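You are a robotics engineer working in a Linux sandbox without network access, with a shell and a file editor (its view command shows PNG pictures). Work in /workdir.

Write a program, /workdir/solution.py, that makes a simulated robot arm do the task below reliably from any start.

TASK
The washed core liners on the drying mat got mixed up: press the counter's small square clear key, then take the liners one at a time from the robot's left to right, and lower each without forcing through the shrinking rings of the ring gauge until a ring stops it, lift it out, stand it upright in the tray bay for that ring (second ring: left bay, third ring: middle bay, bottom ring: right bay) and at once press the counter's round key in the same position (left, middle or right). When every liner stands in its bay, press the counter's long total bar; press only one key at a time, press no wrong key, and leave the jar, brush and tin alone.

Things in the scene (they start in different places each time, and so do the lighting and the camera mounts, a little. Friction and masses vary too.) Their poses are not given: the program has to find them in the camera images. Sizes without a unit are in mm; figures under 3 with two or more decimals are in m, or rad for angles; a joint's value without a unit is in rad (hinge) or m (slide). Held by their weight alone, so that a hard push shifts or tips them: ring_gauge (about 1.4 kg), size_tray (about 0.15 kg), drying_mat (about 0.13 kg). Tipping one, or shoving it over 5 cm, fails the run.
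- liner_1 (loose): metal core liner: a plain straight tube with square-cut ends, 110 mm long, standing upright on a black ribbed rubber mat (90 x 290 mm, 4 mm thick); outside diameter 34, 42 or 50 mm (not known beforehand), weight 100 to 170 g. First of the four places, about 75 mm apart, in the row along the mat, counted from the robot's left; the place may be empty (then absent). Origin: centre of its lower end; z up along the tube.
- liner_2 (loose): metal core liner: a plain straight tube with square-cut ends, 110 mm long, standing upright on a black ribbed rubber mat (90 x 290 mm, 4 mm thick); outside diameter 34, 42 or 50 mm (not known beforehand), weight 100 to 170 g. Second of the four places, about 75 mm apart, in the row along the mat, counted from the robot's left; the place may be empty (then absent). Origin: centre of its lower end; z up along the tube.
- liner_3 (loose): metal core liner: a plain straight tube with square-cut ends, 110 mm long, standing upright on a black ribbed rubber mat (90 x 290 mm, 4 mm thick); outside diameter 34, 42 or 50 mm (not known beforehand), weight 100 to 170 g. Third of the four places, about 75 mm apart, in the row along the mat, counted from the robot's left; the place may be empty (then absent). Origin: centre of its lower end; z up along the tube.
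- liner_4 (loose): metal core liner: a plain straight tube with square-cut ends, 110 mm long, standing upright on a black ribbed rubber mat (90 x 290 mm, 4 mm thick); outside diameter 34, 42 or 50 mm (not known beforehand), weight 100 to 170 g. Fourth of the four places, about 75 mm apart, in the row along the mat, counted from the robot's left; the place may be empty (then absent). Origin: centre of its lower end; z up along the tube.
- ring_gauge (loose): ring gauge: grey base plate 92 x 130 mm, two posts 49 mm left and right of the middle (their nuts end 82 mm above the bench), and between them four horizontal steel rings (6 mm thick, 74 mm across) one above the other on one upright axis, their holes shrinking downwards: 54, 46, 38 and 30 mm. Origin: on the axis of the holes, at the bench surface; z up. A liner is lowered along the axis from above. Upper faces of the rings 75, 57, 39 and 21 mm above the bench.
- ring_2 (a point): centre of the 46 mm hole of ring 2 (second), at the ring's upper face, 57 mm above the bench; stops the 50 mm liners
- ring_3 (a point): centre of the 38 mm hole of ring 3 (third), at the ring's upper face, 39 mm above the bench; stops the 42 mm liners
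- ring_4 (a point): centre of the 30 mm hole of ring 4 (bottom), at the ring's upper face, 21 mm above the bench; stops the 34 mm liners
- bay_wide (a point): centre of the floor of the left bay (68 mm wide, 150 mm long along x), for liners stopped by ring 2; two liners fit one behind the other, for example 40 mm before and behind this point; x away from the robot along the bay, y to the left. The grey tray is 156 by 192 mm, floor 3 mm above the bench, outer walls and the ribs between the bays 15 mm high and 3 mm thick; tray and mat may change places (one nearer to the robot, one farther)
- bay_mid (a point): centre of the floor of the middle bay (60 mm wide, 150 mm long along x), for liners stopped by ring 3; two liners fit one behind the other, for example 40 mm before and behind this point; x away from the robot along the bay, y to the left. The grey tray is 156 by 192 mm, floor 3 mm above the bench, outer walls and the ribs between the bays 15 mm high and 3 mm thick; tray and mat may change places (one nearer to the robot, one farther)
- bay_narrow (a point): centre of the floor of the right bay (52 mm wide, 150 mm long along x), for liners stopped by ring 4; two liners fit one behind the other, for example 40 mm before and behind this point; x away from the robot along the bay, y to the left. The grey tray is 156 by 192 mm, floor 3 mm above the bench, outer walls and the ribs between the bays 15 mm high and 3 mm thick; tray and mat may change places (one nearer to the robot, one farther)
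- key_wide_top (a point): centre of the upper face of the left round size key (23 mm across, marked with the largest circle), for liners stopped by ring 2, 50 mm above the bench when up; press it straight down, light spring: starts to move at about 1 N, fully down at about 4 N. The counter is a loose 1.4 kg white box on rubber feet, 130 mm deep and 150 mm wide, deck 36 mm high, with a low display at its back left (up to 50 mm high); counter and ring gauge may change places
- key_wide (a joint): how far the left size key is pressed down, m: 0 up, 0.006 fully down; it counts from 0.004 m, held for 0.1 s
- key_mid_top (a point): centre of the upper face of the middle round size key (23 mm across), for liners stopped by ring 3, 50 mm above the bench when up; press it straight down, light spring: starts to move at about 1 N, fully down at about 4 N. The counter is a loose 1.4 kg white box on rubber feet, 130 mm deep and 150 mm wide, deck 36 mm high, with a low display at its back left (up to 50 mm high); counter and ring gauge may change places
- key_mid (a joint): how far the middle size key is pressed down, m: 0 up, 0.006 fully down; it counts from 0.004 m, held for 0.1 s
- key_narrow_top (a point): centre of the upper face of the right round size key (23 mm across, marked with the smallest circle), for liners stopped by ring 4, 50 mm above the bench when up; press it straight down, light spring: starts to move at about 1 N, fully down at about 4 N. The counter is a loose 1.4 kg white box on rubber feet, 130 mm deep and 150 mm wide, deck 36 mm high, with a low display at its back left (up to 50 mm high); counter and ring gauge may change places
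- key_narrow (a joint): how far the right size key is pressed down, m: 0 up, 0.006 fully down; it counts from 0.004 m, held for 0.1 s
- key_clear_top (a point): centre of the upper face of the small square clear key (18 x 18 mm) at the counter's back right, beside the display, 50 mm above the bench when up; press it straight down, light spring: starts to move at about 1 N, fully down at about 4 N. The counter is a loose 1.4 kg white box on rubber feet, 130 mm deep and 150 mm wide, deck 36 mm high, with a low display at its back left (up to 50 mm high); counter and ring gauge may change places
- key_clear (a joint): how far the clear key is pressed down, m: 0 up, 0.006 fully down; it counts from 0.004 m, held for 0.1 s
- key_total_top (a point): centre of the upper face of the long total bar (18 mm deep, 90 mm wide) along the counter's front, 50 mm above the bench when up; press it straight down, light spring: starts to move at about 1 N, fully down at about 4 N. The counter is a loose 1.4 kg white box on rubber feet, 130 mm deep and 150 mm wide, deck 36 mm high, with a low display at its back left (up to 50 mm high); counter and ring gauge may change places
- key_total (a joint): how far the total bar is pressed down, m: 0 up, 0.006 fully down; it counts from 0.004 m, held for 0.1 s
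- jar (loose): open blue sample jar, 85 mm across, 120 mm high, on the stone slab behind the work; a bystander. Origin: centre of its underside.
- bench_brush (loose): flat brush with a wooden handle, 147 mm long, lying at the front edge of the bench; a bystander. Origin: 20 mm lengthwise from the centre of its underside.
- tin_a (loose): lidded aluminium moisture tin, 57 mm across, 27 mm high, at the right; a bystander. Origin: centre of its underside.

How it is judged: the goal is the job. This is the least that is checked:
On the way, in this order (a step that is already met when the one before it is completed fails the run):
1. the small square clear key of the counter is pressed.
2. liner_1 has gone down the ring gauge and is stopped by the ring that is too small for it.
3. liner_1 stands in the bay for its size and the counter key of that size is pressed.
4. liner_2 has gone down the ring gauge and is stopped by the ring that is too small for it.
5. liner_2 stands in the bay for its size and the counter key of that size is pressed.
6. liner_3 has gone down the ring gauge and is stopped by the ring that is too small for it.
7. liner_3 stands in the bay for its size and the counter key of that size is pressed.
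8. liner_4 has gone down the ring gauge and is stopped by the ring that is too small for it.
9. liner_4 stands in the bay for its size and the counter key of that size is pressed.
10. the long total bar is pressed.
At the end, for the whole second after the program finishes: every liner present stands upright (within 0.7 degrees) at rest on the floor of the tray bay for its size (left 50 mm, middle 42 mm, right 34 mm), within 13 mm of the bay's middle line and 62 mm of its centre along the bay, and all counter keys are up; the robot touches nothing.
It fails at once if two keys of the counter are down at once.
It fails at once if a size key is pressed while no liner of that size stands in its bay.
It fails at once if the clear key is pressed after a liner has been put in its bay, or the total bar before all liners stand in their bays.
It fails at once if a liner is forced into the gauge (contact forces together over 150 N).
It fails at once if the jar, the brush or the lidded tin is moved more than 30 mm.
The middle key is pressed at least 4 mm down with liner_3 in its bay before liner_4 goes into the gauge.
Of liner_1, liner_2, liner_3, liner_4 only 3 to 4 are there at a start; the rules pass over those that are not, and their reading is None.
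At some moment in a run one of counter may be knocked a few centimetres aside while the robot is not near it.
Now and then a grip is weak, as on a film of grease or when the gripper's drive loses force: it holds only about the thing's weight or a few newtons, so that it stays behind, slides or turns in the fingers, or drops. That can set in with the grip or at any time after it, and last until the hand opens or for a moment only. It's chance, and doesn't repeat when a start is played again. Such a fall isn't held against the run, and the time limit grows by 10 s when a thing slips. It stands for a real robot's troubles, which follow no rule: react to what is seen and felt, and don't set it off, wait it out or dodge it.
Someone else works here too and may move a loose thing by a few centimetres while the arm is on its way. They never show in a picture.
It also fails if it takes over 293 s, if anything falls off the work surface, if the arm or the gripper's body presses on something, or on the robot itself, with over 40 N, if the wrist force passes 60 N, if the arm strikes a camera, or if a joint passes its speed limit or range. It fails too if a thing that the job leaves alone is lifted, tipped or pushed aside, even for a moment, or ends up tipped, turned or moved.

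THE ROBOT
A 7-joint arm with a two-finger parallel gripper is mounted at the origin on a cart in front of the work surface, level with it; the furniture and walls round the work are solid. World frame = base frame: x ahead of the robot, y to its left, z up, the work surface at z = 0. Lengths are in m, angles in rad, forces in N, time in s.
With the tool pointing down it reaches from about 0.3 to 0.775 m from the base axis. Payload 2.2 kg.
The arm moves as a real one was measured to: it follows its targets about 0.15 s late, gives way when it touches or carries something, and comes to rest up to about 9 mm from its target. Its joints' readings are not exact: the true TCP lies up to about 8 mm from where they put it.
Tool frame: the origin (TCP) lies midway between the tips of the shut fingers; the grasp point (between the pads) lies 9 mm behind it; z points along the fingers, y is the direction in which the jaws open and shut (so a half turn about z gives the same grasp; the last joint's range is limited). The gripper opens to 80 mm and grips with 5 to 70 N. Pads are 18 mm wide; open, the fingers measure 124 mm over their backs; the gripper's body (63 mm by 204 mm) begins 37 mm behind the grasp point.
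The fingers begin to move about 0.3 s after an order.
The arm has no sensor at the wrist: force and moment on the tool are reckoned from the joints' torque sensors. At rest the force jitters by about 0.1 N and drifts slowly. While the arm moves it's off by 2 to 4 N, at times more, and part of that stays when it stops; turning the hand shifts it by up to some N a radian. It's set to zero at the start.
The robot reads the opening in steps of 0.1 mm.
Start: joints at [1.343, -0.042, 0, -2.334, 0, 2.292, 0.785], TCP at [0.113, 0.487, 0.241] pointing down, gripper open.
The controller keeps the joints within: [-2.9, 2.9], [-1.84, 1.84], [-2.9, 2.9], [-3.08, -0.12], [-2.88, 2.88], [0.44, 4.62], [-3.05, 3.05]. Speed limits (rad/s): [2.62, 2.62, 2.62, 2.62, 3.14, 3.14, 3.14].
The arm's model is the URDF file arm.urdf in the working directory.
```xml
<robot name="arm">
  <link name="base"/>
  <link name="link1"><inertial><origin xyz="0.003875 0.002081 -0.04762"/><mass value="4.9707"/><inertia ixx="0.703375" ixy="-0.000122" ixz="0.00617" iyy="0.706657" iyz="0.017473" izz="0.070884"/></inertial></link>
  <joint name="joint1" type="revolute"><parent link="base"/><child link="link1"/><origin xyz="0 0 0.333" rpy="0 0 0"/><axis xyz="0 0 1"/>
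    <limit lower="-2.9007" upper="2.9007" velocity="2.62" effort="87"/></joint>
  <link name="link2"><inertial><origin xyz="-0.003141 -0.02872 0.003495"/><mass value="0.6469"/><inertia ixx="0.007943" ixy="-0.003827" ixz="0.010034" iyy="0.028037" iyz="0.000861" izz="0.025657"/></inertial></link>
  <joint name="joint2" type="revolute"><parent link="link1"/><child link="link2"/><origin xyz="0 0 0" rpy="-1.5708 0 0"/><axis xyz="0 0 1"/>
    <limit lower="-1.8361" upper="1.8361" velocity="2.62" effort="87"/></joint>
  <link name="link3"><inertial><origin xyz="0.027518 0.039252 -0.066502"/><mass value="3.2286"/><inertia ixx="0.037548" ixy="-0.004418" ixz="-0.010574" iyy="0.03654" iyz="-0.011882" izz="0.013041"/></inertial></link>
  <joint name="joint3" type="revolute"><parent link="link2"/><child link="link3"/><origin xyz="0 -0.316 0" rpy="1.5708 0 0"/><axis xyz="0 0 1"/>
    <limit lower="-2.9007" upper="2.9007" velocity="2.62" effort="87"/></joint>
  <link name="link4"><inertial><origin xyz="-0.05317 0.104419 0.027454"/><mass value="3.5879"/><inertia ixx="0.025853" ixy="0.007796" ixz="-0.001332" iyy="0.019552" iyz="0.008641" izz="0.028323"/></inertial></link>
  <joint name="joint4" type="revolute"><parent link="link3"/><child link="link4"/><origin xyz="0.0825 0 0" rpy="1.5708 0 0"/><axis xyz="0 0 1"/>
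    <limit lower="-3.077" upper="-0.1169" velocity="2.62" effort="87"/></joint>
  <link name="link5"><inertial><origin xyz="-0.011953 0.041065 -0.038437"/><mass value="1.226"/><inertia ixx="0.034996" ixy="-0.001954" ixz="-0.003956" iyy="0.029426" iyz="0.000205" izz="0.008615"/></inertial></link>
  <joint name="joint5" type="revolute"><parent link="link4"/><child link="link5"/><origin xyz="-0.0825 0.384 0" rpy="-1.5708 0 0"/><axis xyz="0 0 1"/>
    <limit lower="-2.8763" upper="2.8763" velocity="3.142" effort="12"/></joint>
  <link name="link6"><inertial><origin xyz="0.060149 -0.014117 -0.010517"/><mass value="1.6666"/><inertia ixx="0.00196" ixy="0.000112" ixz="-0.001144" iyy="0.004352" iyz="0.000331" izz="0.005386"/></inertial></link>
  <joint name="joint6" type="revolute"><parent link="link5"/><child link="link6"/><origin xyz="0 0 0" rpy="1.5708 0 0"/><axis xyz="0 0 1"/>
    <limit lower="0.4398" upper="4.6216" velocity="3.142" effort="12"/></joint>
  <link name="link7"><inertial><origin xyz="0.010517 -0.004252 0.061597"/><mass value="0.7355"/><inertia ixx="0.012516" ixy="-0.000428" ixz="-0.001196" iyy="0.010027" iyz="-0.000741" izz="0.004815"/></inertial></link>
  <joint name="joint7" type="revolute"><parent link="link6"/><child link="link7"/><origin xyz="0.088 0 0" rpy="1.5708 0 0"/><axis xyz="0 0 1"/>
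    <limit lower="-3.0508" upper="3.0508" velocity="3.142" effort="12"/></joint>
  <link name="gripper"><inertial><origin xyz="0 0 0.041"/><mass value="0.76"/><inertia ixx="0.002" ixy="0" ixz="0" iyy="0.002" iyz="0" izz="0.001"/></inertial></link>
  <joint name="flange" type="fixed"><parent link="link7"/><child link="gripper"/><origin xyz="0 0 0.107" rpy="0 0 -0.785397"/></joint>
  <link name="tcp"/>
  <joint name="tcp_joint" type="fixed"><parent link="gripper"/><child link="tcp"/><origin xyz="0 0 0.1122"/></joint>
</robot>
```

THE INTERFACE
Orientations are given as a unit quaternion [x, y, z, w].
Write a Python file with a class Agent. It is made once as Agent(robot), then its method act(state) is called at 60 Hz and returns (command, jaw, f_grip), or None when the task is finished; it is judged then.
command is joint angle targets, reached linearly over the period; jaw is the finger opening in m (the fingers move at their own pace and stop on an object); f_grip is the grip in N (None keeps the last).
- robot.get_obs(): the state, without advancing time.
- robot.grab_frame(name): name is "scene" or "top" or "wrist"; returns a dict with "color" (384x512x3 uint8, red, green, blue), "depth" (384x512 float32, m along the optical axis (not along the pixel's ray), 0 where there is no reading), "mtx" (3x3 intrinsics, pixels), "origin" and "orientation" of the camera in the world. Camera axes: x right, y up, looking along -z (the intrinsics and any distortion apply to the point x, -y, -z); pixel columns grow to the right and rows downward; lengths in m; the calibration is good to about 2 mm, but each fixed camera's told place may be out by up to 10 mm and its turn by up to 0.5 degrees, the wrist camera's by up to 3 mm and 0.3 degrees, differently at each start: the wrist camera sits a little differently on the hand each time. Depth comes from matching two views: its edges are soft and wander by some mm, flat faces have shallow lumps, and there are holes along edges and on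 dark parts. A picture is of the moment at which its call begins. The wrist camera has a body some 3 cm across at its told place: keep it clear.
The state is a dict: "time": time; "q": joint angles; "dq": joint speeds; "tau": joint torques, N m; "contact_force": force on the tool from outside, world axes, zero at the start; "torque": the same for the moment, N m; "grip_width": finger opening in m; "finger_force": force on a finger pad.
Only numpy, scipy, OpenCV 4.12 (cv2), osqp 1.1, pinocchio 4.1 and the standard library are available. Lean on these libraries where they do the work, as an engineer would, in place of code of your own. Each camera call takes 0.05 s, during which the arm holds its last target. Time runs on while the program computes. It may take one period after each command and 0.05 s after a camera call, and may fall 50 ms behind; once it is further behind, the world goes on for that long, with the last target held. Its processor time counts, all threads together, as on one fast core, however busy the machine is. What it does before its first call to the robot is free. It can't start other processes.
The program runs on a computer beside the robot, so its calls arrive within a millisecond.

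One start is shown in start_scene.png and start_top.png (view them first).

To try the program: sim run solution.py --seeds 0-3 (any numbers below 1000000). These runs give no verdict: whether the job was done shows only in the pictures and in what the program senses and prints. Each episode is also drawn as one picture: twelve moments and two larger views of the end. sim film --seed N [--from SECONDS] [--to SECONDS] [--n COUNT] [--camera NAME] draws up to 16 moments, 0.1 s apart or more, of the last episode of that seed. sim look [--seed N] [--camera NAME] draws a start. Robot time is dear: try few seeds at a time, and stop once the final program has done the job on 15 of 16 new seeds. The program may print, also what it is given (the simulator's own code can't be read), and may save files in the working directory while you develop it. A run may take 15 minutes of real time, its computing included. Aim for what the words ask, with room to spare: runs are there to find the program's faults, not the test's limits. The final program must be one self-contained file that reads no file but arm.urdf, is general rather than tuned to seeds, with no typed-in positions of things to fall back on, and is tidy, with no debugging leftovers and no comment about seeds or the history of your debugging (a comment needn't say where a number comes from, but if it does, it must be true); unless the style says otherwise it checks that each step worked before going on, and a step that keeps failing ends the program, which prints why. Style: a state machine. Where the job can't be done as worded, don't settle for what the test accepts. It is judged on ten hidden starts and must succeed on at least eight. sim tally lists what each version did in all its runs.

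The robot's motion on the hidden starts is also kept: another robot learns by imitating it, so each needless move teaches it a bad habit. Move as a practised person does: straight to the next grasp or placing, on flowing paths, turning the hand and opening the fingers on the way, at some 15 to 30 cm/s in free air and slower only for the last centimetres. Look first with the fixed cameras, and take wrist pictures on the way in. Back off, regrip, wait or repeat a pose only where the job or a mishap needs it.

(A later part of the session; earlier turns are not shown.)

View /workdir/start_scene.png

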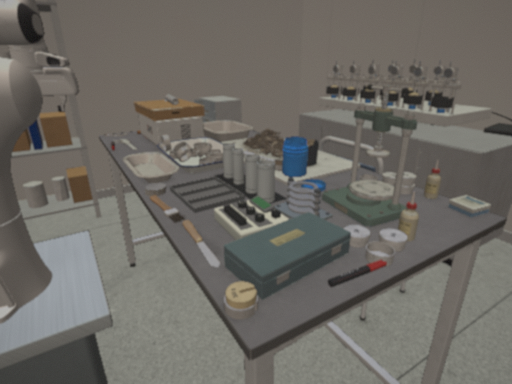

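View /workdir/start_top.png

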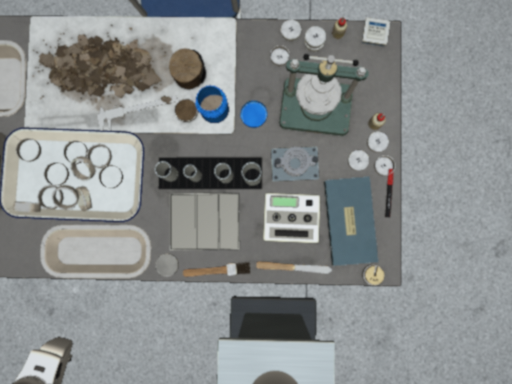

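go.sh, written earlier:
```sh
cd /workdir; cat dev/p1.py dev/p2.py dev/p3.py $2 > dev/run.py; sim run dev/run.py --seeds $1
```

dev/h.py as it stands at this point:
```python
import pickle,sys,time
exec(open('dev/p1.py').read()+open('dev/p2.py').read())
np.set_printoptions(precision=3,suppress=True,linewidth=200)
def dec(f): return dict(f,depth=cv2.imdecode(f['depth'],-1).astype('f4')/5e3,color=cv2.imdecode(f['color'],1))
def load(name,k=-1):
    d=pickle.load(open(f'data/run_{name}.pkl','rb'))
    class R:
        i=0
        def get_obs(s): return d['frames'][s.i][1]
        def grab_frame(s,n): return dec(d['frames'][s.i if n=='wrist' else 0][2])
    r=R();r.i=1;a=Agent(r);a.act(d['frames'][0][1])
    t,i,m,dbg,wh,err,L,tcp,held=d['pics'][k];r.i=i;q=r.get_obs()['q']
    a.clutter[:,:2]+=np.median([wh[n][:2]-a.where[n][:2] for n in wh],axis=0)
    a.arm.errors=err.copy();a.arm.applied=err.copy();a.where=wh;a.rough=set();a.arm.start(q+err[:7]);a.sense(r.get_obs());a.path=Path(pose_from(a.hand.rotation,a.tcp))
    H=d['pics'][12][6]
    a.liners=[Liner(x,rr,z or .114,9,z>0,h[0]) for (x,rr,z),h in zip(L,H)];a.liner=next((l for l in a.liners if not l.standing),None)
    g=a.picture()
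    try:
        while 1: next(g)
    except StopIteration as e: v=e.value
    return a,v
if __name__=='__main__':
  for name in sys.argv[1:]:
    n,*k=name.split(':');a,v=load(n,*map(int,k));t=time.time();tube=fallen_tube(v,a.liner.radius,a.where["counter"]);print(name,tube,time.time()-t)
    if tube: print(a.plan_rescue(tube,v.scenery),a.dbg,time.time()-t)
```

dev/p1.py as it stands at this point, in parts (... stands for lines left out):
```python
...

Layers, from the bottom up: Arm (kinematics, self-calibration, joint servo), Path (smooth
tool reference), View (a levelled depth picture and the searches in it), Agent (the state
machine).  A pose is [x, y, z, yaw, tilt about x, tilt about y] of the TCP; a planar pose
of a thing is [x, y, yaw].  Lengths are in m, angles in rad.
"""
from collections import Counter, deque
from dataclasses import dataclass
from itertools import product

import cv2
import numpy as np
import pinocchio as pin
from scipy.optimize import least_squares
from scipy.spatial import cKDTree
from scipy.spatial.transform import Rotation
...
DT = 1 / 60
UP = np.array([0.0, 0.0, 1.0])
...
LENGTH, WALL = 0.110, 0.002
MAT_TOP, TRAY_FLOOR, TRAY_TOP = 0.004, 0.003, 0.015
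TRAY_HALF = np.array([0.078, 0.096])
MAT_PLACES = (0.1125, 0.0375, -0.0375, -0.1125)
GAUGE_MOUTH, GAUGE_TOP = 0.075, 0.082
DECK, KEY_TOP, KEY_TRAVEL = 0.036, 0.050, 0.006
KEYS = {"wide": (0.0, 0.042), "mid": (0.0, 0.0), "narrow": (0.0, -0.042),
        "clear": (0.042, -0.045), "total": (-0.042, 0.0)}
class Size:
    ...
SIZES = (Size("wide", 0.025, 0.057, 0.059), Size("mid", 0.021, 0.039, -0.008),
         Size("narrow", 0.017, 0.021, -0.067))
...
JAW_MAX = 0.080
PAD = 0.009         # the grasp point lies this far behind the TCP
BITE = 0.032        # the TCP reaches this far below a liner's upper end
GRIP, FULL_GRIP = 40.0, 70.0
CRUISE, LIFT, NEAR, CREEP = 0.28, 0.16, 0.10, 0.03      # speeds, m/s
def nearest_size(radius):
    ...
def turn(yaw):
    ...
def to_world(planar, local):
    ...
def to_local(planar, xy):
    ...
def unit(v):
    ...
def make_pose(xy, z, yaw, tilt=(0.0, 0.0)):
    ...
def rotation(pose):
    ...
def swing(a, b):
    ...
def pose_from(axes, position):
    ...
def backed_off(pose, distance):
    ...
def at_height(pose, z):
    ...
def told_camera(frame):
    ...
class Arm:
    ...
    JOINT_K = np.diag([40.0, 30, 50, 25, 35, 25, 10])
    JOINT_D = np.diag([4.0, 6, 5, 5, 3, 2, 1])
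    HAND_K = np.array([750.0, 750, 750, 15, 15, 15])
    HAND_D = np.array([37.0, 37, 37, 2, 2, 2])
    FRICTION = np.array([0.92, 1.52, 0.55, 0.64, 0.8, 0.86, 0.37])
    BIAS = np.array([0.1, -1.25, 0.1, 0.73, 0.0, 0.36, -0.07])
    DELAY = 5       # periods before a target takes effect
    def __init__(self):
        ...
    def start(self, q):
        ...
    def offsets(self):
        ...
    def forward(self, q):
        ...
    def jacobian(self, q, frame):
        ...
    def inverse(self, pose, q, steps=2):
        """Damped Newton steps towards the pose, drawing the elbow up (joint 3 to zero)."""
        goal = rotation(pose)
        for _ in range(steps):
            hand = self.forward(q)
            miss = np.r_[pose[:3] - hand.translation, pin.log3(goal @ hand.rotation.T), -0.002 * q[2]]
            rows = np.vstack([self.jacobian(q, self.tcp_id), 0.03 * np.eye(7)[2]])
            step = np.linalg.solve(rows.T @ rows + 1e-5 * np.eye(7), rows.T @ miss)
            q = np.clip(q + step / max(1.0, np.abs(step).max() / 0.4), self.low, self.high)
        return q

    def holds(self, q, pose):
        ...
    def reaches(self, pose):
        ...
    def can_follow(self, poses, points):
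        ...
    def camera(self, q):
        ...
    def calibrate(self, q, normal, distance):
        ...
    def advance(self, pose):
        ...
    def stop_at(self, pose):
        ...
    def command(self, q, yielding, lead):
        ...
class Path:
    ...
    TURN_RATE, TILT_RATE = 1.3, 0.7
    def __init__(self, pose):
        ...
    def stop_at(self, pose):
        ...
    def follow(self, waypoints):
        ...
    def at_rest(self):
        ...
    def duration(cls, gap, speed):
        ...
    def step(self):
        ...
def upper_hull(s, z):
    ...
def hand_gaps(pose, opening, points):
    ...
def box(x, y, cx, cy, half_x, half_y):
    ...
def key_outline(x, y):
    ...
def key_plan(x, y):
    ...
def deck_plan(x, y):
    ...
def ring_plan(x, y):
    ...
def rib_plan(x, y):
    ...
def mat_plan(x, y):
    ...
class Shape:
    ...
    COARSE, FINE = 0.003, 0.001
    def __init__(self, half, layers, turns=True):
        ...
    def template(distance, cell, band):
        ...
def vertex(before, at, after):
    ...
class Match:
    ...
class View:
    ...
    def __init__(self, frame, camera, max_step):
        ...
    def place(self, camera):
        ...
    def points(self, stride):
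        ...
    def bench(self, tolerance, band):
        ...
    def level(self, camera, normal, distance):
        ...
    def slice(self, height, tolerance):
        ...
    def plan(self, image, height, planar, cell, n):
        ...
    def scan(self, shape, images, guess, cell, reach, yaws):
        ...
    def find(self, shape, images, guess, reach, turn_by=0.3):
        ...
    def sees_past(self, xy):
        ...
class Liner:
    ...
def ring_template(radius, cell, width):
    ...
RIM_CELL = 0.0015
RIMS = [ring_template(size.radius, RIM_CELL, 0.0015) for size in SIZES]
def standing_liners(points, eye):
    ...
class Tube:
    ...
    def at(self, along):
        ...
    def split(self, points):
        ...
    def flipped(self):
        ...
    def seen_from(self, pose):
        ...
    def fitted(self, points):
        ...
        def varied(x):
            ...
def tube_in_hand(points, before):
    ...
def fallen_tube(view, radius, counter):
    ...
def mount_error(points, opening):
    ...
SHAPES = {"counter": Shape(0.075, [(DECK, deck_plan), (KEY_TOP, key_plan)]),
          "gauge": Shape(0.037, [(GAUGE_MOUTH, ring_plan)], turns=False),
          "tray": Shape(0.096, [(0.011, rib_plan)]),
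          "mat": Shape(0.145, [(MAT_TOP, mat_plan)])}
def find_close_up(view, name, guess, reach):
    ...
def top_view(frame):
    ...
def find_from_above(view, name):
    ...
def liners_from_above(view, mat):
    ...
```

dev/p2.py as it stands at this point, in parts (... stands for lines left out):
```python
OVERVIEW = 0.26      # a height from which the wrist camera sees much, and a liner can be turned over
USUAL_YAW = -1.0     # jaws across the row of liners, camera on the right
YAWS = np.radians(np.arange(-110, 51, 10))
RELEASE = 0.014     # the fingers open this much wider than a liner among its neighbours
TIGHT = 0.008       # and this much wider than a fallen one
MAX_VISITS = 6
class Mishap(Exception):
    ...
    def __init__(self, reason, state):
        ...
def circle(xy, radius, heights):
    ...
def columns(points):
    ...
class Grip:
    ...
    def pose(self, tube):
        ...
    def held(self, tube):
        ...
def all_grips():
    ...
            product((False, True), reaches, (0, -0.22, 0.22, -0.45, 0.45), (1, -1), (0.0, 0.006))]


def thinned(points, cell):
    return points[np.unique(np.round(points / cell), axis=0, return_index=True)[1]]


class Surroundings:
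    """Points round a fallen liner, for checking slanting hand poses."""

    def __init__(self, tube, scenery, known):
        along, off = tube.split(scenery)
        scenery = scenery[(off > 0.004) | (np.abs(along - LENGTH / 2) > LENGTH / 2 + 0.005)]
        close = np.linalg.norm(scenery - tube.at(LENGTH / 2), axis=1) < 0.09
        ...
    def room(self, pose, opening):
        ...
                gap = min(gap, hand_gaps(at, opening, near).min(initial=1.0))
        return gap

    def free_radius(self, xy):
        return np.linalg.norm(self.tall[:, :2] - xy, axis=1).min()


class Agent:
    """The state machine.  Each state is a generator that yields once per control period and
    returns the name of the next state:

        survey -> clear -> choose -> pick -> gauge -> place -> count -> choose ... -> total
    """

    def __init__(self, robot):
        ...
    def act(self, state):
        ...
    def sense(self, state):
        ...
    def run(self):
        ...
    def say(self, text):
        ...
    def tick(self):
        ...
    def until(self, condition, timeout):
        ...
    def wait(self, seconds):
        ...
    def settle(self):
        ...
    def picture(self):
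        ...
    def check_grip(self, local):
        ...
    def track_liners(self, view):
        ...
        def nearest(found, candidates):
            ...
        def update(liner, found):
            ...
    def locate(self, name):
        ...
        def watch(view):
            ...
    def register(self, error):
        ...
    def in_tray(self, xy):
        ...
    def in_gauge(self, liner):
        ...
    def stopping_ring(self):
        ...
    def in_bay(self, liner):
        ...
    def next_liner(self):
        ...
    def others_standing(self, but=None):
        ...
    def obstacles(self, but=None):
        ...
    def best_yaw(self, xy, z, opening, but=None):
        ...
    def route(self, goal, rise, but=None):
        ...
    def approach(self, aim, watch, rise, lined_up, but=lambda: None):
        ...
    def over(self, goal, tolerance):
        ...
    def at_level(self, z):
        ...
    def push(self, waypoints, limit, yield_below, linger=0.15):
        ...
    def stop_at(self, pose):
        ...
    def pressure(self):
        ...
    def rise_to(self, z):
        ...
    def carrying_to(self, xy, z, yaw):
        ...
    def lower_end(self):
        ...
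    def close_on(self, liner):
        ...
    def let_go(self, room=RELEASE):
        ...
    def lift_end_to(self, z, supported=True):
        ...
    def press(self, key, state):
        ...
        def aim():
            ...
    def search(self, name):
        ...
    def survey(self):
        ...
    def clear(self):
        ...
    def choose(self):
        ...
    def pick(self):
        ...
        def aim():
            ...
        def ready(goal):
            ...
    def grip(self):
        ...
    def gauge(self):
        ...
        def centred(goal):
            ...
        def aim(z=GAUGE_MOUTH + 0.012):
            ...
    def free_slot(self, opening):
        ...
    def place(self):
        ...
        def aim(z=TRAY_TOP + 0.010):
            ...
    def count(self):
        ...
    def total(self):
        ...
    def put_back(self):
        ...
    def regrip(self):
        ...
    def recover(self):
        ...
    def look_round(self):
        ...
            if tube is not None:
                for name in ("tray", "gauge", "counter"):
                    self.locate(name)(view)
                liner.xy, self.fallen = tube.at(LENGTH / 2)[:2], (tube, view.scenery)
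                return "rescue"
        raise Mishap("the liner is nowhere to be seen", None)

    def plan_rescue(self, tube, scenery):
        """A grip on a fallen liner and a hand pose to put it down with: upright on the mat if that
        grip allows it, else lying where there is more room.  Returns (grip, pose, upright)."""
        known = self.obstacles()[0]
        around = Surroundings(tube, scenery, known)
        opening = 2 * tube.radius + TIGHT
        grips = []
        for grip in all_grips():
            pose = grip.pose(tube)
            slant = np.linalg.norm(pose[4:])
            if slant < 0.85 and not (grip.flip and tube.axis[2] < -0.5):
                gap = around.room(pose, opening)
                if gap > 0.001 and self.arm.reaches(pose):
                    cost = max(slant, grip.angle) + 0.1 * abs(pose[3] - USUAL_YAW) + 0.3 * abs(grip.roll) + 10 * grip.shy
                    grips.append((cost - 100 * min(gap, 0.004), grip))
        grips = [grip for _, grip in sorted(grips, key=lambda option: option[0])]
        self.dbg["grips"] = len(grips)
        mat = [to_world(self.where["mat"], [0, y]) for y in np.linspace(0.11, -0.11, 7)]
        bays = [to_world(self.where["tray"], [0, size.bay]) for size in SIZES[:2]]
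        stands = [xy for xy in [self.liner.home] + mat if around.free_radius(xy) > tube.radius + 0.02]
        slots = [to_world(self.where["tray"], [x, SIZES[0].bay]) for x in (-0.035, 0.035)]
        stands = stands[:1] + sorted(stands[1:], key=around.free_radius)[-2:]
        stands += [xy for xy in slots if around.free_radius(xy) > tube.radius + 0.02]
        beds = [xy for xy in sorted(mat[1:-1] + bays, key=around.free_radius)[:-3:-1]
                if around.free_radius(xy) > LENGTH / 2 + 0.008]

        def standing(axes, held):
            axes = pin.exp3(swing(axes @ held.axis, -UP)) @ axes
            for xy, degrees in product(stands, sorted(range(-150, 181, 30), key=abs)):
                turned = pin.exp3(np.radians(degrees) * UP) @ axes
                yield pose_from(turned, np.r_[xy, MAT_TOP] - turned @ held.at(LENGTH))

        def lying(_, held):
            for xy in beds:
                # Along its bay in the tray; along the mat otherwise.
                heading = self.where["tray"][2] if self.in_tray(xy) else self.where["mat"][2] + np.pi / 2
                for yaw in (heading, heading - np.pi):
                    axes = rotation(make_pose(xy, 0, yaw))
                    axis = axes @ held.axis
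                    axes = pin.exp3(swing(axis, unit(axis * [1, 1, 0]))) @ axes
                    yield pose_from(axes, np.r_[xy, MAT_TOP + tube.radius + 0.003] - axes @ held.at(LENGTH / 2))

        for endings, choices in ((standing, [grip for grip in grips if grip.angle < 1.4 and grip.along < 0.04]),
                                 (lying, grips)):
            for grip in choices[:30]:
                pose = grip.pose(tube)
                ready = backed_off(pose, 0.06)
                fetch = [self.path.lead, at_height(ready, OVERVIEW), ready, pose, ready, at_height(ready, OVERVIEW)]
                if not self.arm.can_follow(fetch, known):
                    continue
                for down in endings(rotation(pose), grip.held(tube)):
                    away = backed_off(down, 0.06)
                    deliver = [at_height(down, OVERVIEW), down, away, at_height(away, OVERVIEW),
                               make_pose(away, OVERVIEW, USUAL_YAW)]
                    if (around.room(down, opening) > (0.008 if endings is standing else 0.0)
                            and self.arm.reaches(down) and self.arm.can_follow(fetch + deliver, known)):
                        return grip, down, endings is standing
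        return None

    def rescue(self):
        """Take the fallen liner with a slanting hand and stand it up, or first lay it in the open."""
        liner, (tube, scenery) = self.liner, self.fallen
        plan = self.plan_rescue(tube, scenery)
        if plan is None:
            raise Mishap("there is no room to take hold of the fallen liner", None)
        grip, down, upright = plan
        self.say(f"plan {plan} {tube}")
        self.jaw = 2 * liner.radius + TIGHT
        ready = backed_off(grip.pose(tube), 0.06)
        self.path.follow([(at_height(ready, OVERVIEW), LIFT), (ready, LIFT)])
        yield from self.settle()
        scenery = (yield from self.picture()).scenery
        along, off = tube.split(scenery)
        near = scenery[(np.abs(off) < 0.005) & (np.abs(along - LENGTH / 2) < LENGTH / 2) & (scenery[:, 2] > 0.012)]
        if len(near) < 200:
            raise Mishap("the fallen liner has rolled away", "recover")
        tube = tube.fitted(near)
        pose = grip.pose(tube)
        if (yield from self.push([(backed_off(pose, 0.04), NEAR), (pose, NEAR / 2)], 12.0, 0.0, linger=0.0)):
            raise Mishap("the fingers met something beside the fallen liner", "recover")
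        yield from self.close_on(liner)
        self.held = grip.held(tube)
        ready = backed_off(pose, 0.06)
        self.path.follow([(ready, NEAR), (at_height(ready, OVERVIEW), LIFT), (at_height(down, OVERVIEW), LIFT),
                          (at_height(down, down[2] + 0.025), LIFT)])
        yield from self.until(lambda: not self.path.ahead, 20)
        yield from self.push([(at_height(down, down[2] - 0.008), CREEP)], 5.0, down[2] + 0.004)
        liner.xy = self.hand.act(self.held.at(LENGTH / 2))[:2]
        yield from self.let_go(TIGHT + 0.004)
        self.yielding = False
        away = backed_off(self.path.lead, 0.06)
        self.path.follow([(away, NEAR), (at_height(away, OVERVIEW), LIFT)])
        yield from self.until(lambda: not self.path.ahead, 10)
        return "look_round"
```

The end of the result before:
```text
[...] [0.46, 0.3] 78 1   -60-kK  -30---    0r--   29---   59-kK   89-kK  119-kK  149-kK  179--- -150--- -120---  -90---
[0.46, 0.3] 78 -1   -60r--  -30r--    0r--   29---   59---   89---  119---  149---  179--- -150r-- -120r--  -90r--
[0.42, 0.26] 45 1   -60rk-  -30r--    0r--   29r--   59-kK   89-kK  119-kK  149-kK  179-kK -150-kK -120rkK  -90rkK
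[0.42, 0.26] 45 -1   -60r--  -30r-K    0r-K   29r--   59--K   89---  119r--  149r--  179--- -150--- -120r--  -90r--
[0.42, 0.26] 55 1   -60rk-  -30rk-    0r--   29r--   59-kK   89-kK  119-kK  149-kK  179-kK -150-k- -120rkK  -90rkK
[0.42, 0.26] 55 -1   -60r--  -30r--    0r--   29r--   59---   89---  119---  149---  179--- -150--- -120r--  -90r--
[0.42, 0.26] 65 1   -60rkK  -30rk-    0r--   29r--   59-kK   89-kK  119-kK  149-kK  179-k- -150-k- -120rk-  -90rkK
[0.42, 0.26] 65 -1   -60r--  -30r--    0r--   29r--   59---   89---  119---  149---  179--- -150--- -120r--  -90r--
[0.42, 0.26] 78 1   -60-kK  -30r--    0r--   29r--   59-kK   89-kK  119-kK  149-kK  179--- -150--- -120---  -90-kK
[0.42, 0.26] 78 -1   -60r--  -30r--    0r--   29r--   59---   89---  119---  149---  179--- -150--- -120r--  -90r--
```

```bash
cd /workdir; cat > dev/h4.py <<'E'
src=open('dev/h.py').read().split("if __name__")[0];exec(src)
import multiprocessing as mp,io,contextlib
def job(n):
  with contextlib.redirect_stdout(io.StringIO()): a,v=load(n)
  rg=np.random.default_rng(1);o='';t0=time.time()
  while len(o)<14:
    c=np.r_[rg.uniform([.42,.05],[.66,.32]),.025];h=rg.uniform(0,6.28);ax=np.array([np.cos(h),np.sin(h),-.001]);tube=Tube(c-ax*.055,unit(ax),.021)
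    k=a.obstacles()[0];al,off=tube.split(k)
    if ((off<.002)&(abs(al-.055)<.057)).any(): continue
    p=a.plan_rescue(tube,np.zeros((0,3)));o+='-' if p is None else 'U' if p[2] else 'l'
  return n,o,(time.time()-t0)/14
with mp.Pool(4) as P: print(*P.map(job,['1503','5383','7750','9634']),sep='\n')
E
export OMP_NUM_THREADS=1 OPENBLAS_NUM_THREADS=1; python dev/h4.py
python - <<'E'
def rep(a,b):
    global p
    assert p.count(a)==1,(a,p.count(a));p=p.replace(a,b)
p=open('dev/p1.py').read()
rep('''"""Damped Newton steps towards the pose, drawing the elbow up (joint 3 to zero)."""
        goal = rotation(pose)
''','''"""Damped Newton steps towards the pose.  The elbow is drawn upright (joint 3 to zero)
        unless the hand slants, when it is free to swing."""
        goal = rotation(pose)
        upright = np.clip(2 - np.linalg.norm(pose[4:]) / 0.15, 0, 1)
        weight = 0.003 + 0.03 * upright
''')
rep("""            miss = np.r_[pose[:3] - hand.translation, pin.log3(goal @ hand.rotation.T), -0.002 * q[2]]
            rows = np.vstack([self.jacobian(q, self.tcp_id), 0.03 * np.eye(7)[2]])""","""            draw = upright * np.clip(-0.05 * q[2], -0.003, 0.003)
            miss = np.r_[pose[:3] - hand.translation, pin.log3(goal @ hand.rotation.T), weight * draw]
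            rows = np.vstack([self.jacobian(q, self.tcp_id), weight * np.eye(7)[2]])""")
open('dev/p1.py','w').write(p)
p=open('dev/p2.py').read()
rep("""            axes = pin.exp3(swing(axes @ held.axis, -UP)) @ axes
            for xy, degrees in product(stands, sorted(range(-150, 181, 30), key=abs)):""","""            axes = pin.exp3(swing(axes @ held.axis, -UP)) @ axes
            for xy, degrees in product(stands, sorted(range(-160, 181, 20), key=abs)):""")
open('dev/p2.py','w').write(p)
E
python dev/h4.py; python dev/h.py 1503
```

```text
('1503', 'l-U-UUUllUUUlU', 1.5971895626613073)
('5383', 'UUUlUUUUUUUUUU', 1.1578734602246965)
('7750', 'U-UUU-UUUUUUlU', 1.2759688752038139)
('9634', 'UU-UU-UUUllUUl', 1.5797458716801234)
('1503', 'l-U-UUUllUUUlU', 1.8356071710586548)
('5383', 'UUUlUUUUUUUUUU', 1.3242966788155692)
('7750', 'U-UUU-UUUUUUlU', 1.233910288129534)
('9634', 'UU-UU-UUUllUUl', 2.1154706989015852)
  0.00 survey
1503 Tube(end=array([0.627, 0.172, 0.025]), axis=array([ 0.01 ,  1.   , -0.002]), radius=0.021) 0.2555098533630371
(Grip(flip=True, angle=np.float64(1.1344640137963142), roll=-0.22, side=1, along=0.018, shy=0.006), array([ 0.628,  0.225,  0.095,  1.781, -1.11 , -0.236]), True) {'trusted': True, 'plane': True, 'grips': 154} 3.0779690742492676
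```

```bash
cd /workdir; python - <<'E'
def rep(a,b):
    global p
    assert p.count(a)==1,(a,p.count(a));p=p.replace(a,b)
p=open('dev/p1.py').read()
rep('''"""Damped Newton steps towards the pose.  The elbow is drawn upright (joint 3 to zero)
        unless the hand slants, when it is free to swing."""
        goal = rotation(pose)
        upright = np.clip(2 - np.linalg.norm(pose[4:]) / 0.15, 0, 1)
        weight = 0.003 + 0.03 * upright
''','''"""Damped Newton steps towards the pose, gently drawing the elbow upright (joint 3 to zero)."""
        goal, weight = rotation(pose), 0.03
''')
rep("draw = upright * np.clip","draw = np.clip")
open('dev/p1.py','w').write(p)
p=open('dev/p2.py').read()
i=p.index("class Surroundings:");j=p.index("class Agent:")
p=p[:i]+'''class Rescue:
    """Plans how to get a fallen liner upright again."""

    def __init__(self, arm, start, tube, scenery, known):
        self.arm, self.start, self.tube, self.known = arm, start, tube, known
        self.opening = 2 * tube.radius + TIGHT
        along, off = tube.split(scenery)
        scenery = scenery[(off > 0.004) | (np.abs(along - LENGTH / 2) > LENGTH / 2 + 0.005)]
        close = np.linalg.norm(scenery - tube.at(LENGTH / 2), axis=1) < 0.09
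        self.points = np.vstack([known, thinned(scenery[close], 0.003), thinned(scenery[~close], 0.008)])
        self.points = self.points[self.points[:, 2] > 0.006]
        self.tall = self.points[self.points[:, 2] > TRAY_TOP + 0.005]
        self.tree = cKDTree(self.points)

    def room(self, pose):
        """The least gap between the hand and anything, at the pose and on the way in to it."""
        outline = ((0.009, self.opening / 2 + 0.015, 0.0), (0.032, 0.102, -0.046))
        gap = min(pose[2] - MAT_TOP + rotation(pose)[2] @ (i * x, j * y, z)
                  for (x, y, z), i, j in product(outline, (-1, 1), (-1, 1)))
        for back in (0.0, 0.025, 0.05):
            if gap > 0:
                at = backed_off(pose, back)
                near = self.points[self.tree.query_ball_point(backed_off(at, 0.07)[:3], 0.125)]
                gap = min(gap, hand_gaps(at, self.opening, near).min(initial=1.0))
        return gap

    def free_radius(self, xy):
        return np.linalg.norm(self.tall[:, :2] - xy[:2], axis=1).min()

    def feasible(self, tube, grips):
        """Those of the grips that have room and are in reach, the best first."""
        options = []
        for grip in grips:
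            pose = grip.pose(tube)
            slant = np.linalg.norm(pose[4:])
            if slant < 0.85 and not (grip.flip and tube.axis[2] < -0.5):
                gap = self.room(pose)
                if gap > 0.001 and self.arm.reaches(pose):
                    cost = max(slant, grip.angle) + 0.1 * abs(pose[3] - USUAL_YAW) + 0.3 * abs(grip.roll)
                    options.append((cost + 10 * grip.shy - 100 * min(gap, 0.005), grip))
        return [grip for _, grip in sorted(options, key=lambda option: option[0])]

    def transfer(self, tube, grips, goals, least_room):
        """The first grip, with the hand pose at one of goals(grip), that the arm can carry through."""
        for grip in grips[:30]:
            pose = grip.pose(tube)
            ready = backed_off(pose, 0.06)
            fetch = [self.start, at_height(ready, OVERVIEW), ready, pose, ready, at_height(ready, OVERVIEW)]
            if not self.arm.can_follow(fetch, self.known):
                continue
            for down in goals(grip):
                away = backed_off(down, 0.06)
                deliver = [at_height(down, OVERVIEW), down, away, at_height(away, OVERVIEW),
                           make_pose(away, OVERVIEW, USUAL_YAW)]
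                if (self.room(down) > least_room and self.arm.reaches(down)
                        and self.arm.can_follow(fetch + deliver, self.known)):
                    return grip, down
        return None

    def stand(self, tube, grips, spots):
        def goals(grip):
            held, axes = grip.held(tube), rotation(grip.pose(tube))
            axes = pin.exp3(swing(axes @ held.axis, -UP)) @ axes
            for xy, degrees in product(spots, sorted(range(-160, 181, 20), key=abs)):
                turned = pin.exp3(np.radians(degrees) * UP) @ axes
                yield pose_from(turned, np.r_[xy, MAT_TOP] - turned @ held.at(LENGTH))

        return self.transfer(tube, [grip for grip in grips if grip.angle < 1.4 and grip.along < 0.04], goals, 0.008)

    def plan(self, spots, beds):
        """A grip, and the hand pose at which to let go: with the liner upright on one of the spots,
        or else lying on one of the beds (planar poses) from which it can be stood up next."""
        radius = self.tube.radius
        spots = [xy for xy in spots if self.free_radius(xy) > radius + 0.02]
        grips = self.feasible(self.tube, all_grips())
        plan = self.stand(self.tube, grips, spots)
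        easy = [Grip(flip, np.pi / 4, 0.0, side, 0.018, 0.006) for flip in (False, True) for side in (1, -1)]
        for bed in sorted(beds, key=self.free_radius, reverse=True):
            if plan or not grips or self.free_radius(bed) < LENGTH / 2 + 0.008:
                break
            axis = np.array([np.cos(bed[2]), np.sin(bed[2]), 0.0])
            laid = Tube(np.r_[bed[:2], MAT_TOP + radius + 0.002] - axis * LENGTH / 2, axis, radius)
            if self.stand(laid, self.feasible(laid, easy), spots):
                plan = self.transfer(self.tube, grips, lambda grip: [replace(grip, flip=flip, roll=0.0).pose(laid)
                                                                     for flip in (False, True)], 0.0)
        return plan


'''+p[j:]
i=p.index("    def plan_rescue(");j=p.index("    def rescue(")
p=p[:i]+'''    def plan_rescue(self, tube, scenery):
        mat, tray = self.where["mat"], self.where["tray"]
        spots = [self.liner.home] + [to_world(mat, [0, y]) for y in (0.10, 0.035, -0.035, -0.10)]
        spots += [to_world(tray, [x, SIZES[0].bay]) for x in (-0.035, 0.035)]
        beds = [np.r_[to_world(mat, [0, y]), mat[2] + heading]
                for y in (0.08, 0.03, -0.03, -0.08) for heading in np.radians([90, 45, 135, 0])]
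        beds += [np.r_[to_world(tray, [0, size.bay]), tray[2]] for size in SIZES[:2]]
        return Rescue(self.arm, self.path.lead, tube, scenery, self.obstacles()[0]).plan(spots, beds)

'''+p[j:]
rep("grip, down, upright = plan","grip, down = plan")
open('dev/p2.py','w').write(p)
p=open('dev/p1.py').read()
rep("import dataclass","import dataclass, replace")
open('dev/p1.py','w').write(p)
E
sed -i "s/'U' if p\[2\]/'U' if p[1][2]>.055/" dev/h4.py
export OMP_NUM_THREADS=1 OPENBLAS_NUM_THREADS=1; python dev/h4.py; python dev/h.py 1503 5383
time sh dev/go.sh 11-18 | grep -v -E "key (mid|narrow|wide)|stopped at|set down|grip [0-9]|drawn|printed" | cut -c1-200 | awk '/ tube /{n++; if(n>2) next} !/ tube /{n=0} {print}'
```

```text
('1503', '--U-UUU--UUU-U', 1.7738807712282454)
('5383', 'UUU-UUUUUUUUUU', 1.4335643563951765)
('7750', 'U-UUU-UUUUUU-U', 1.2694940056119646)
('9634', 'UU-UU-UUU--UUU', 1.3339113337653024)
  0.00 survey
1503 Tube(end=array([0.627, 0.172, 0.025]), axis=array([ 0.01 ,  1.   , -0.002]), radius=0.021) 0.19724297523498535
(Grip(flip=True, angle=np.float64(1.1344640137963142), roll=-0.22, side=1, along=0.018, shy=0.006), array([ 0.63 ,  0.289,  0.095,  2.13 , -0.962, -0.602])) {'trusted': True, 'plane': True} 1.6777164936065674
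  0.00 survey
5383 Tube(end=array([0.623, 0.358, 0.021]), axis=array([-0.999,  0.04 , -0.007]), radius=0.021) 0.7842636108398438
None {'trusted': True, 'plane': True} 1.4842519760131836
seed 11: ran (43.61 s, 0.38 s of it while the program computed)
  peaks (forces smoothed over 0.04 s; joint_speed as a share of its limit): {'wrist_N': 9.71, 'joint_speed': 0.37}; upsets: ['counter knocked at 31.5 s']
      4.33 key clear: height 44.4 mm, force 8.5 N 3.3
     41.28 key total: height 44.5 mm, force 9.2 N 4.2
     41.98 finished; counted mid, mid, wide
    data/run_5456.pkl
seed 12: ran (55.13 s, 0.39 s of it while the program computed)
  peaks (forces smoothed over 0.04 s; joint_speed as a share of its limit): {'wrist_N': 10.82, 'joint_speed': 0.4}; upsets: ['counter knocked at 11.7 s']
      4.25 key clear: height 44.8 mm, force 6.1 N 3.7
     52.73 key total: height 44.7 mm, force 6.3 N 3.9
     53.43 finished; counted mid, narrow, mid, wide
    data/run_9750.pkl
seed 13: ran (56.96 s, 0.44 s of it while the program computed)
  peaks (forces smoothed over 0.04 s; joint_speed as a share of its limit): {'wrist_N': 13.46, 'joint_speed': 0.4}; upsets: ['ring_gauge was moved 32 mm at 2.2 s']
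      3.87 key clear: height 44.1 mm, force 10.6 N 5.0
     54.52 key total: height 44.2 mm, force 11.2 N 6.0
     55.22 finished; counted mid, narrow, mid, wide
    data/run_1394.pkl
seed 14: ran (79.11 s, 1.36 s of it while the program computed)
  peaks (forces smoothed over 0.04 s; joint_speed as a share of its limit): {'wrist_N': 12.94, 'joint_speed': 0.51}; upsets: ['counter knocked at 22.5 s']
      4.05 key clear: height 44.4 mm, force 10.6 N 5.2
    19.80 ff 22.4 at [0.484 0.234 0.116] gauge
     19.82 gauge: the grip is fading
    19.88 ff 70.0 at [0.487 0.228 0.134] put_back
     21.90 grip: the fingers did not close on the liner
     24.45 plan (Grip(flip=False, angle=np.float64(1.1344640137963142), roll=0, side=1, along=0.033, shy=0.006), array([ 0.48199909,  0.23325226,  0.07973215,  1.50670065, -1.13213448,
            0.07266446])) Tube(end=array([0.51079111, 0.27039424, 0.02082586]), axis=array([ 0.40112976,  0.9149959 , -0.04332925]), radius=0.017)
     76.57 key total: height 44.3 mm, force 12.1 N 5.9
     77.27 finished; counted mid, narrow, mid, wide
    data/run_5878.pkl
seed 15: ran (45.87 s, 0.4 s of it while the program computed)
  peaks (forces smoothed over 0.04 s; joint_speed as a share of its limit): {'wrist_N': 11.46, 'joint_speed': 0.46}; upsets: ['counter knocked at 33.4 s']
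      4.33 key clear: height 44.4 mm, force 6.2 N 3.6
     31.11 grip: the grip is fading
    35.31 ff 40.0 at [ 0.463 -0.041  0.134] gauge
     43.54 key total: height 44.7 mm, force 10.9 N 5.1
     44.24 finished; counted narrow, mid, wide
    data/run_2675.pkl
seed 16: ran (43.26 s, 0.38 s of it while the program computed)
  peaks (forces smoothed over 0.04 s; joint_speed as a share of its limit): {'wrist_N': 13.65, 'joint_speed': 0.45}; upsets: ['ring_gauge was moved 20 mm at 2.3 s']
      3.95 key clear: height 44.6 mm, force 11.7 N 5.4
     40.97 key total: height 44.6 mm, force 12.4 N 6.2
     41.67 finished; counted mid, narrow, wide
    data/run_9994.pkl
seed 17: ran (57.78 s, 0.52 s of it while the program computed)
  peaks (forces smoothed over 0.04 s; joint_speed as a share of its limit): {'wrist_N': 13.9, 'joint_speed': 0.33}; upsets: ['counter knocked at 23.2 s']
      3.98 key clear: height 44.0 mm, force 10.6 N 4.8
     43.58 pick: no liner stands there
     55.37 key total: height 44.3 mm, force 11.3 N 6.4
     56.07 finished; counted mid, narrow, mid, wide
    data/run_5087.pkl
seed 18: ran (44.29 s, 0.39 s of it while the program computed)
  peaks (forces smoothed over 0.04 s; joint_speed as a share of its limit): {'wrist_N': 13.04, 'joint_speed': 0.4}; upsets: ['ring_gauge was moved 35 mm at 2.6 s', 'counter knocked at 23.3 s']
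      4.00 key clear: height 44.6 mm, force 12.3 N 5.5
     42.00 key total: height 44.6 mm, force 11.4 N 5.3
     42.70 finished; counted mid, narrow, wide
    data/run_2338.pkl
8 run

real	4m48.683s
user	0m0.057s
sys	0m0.040s
```

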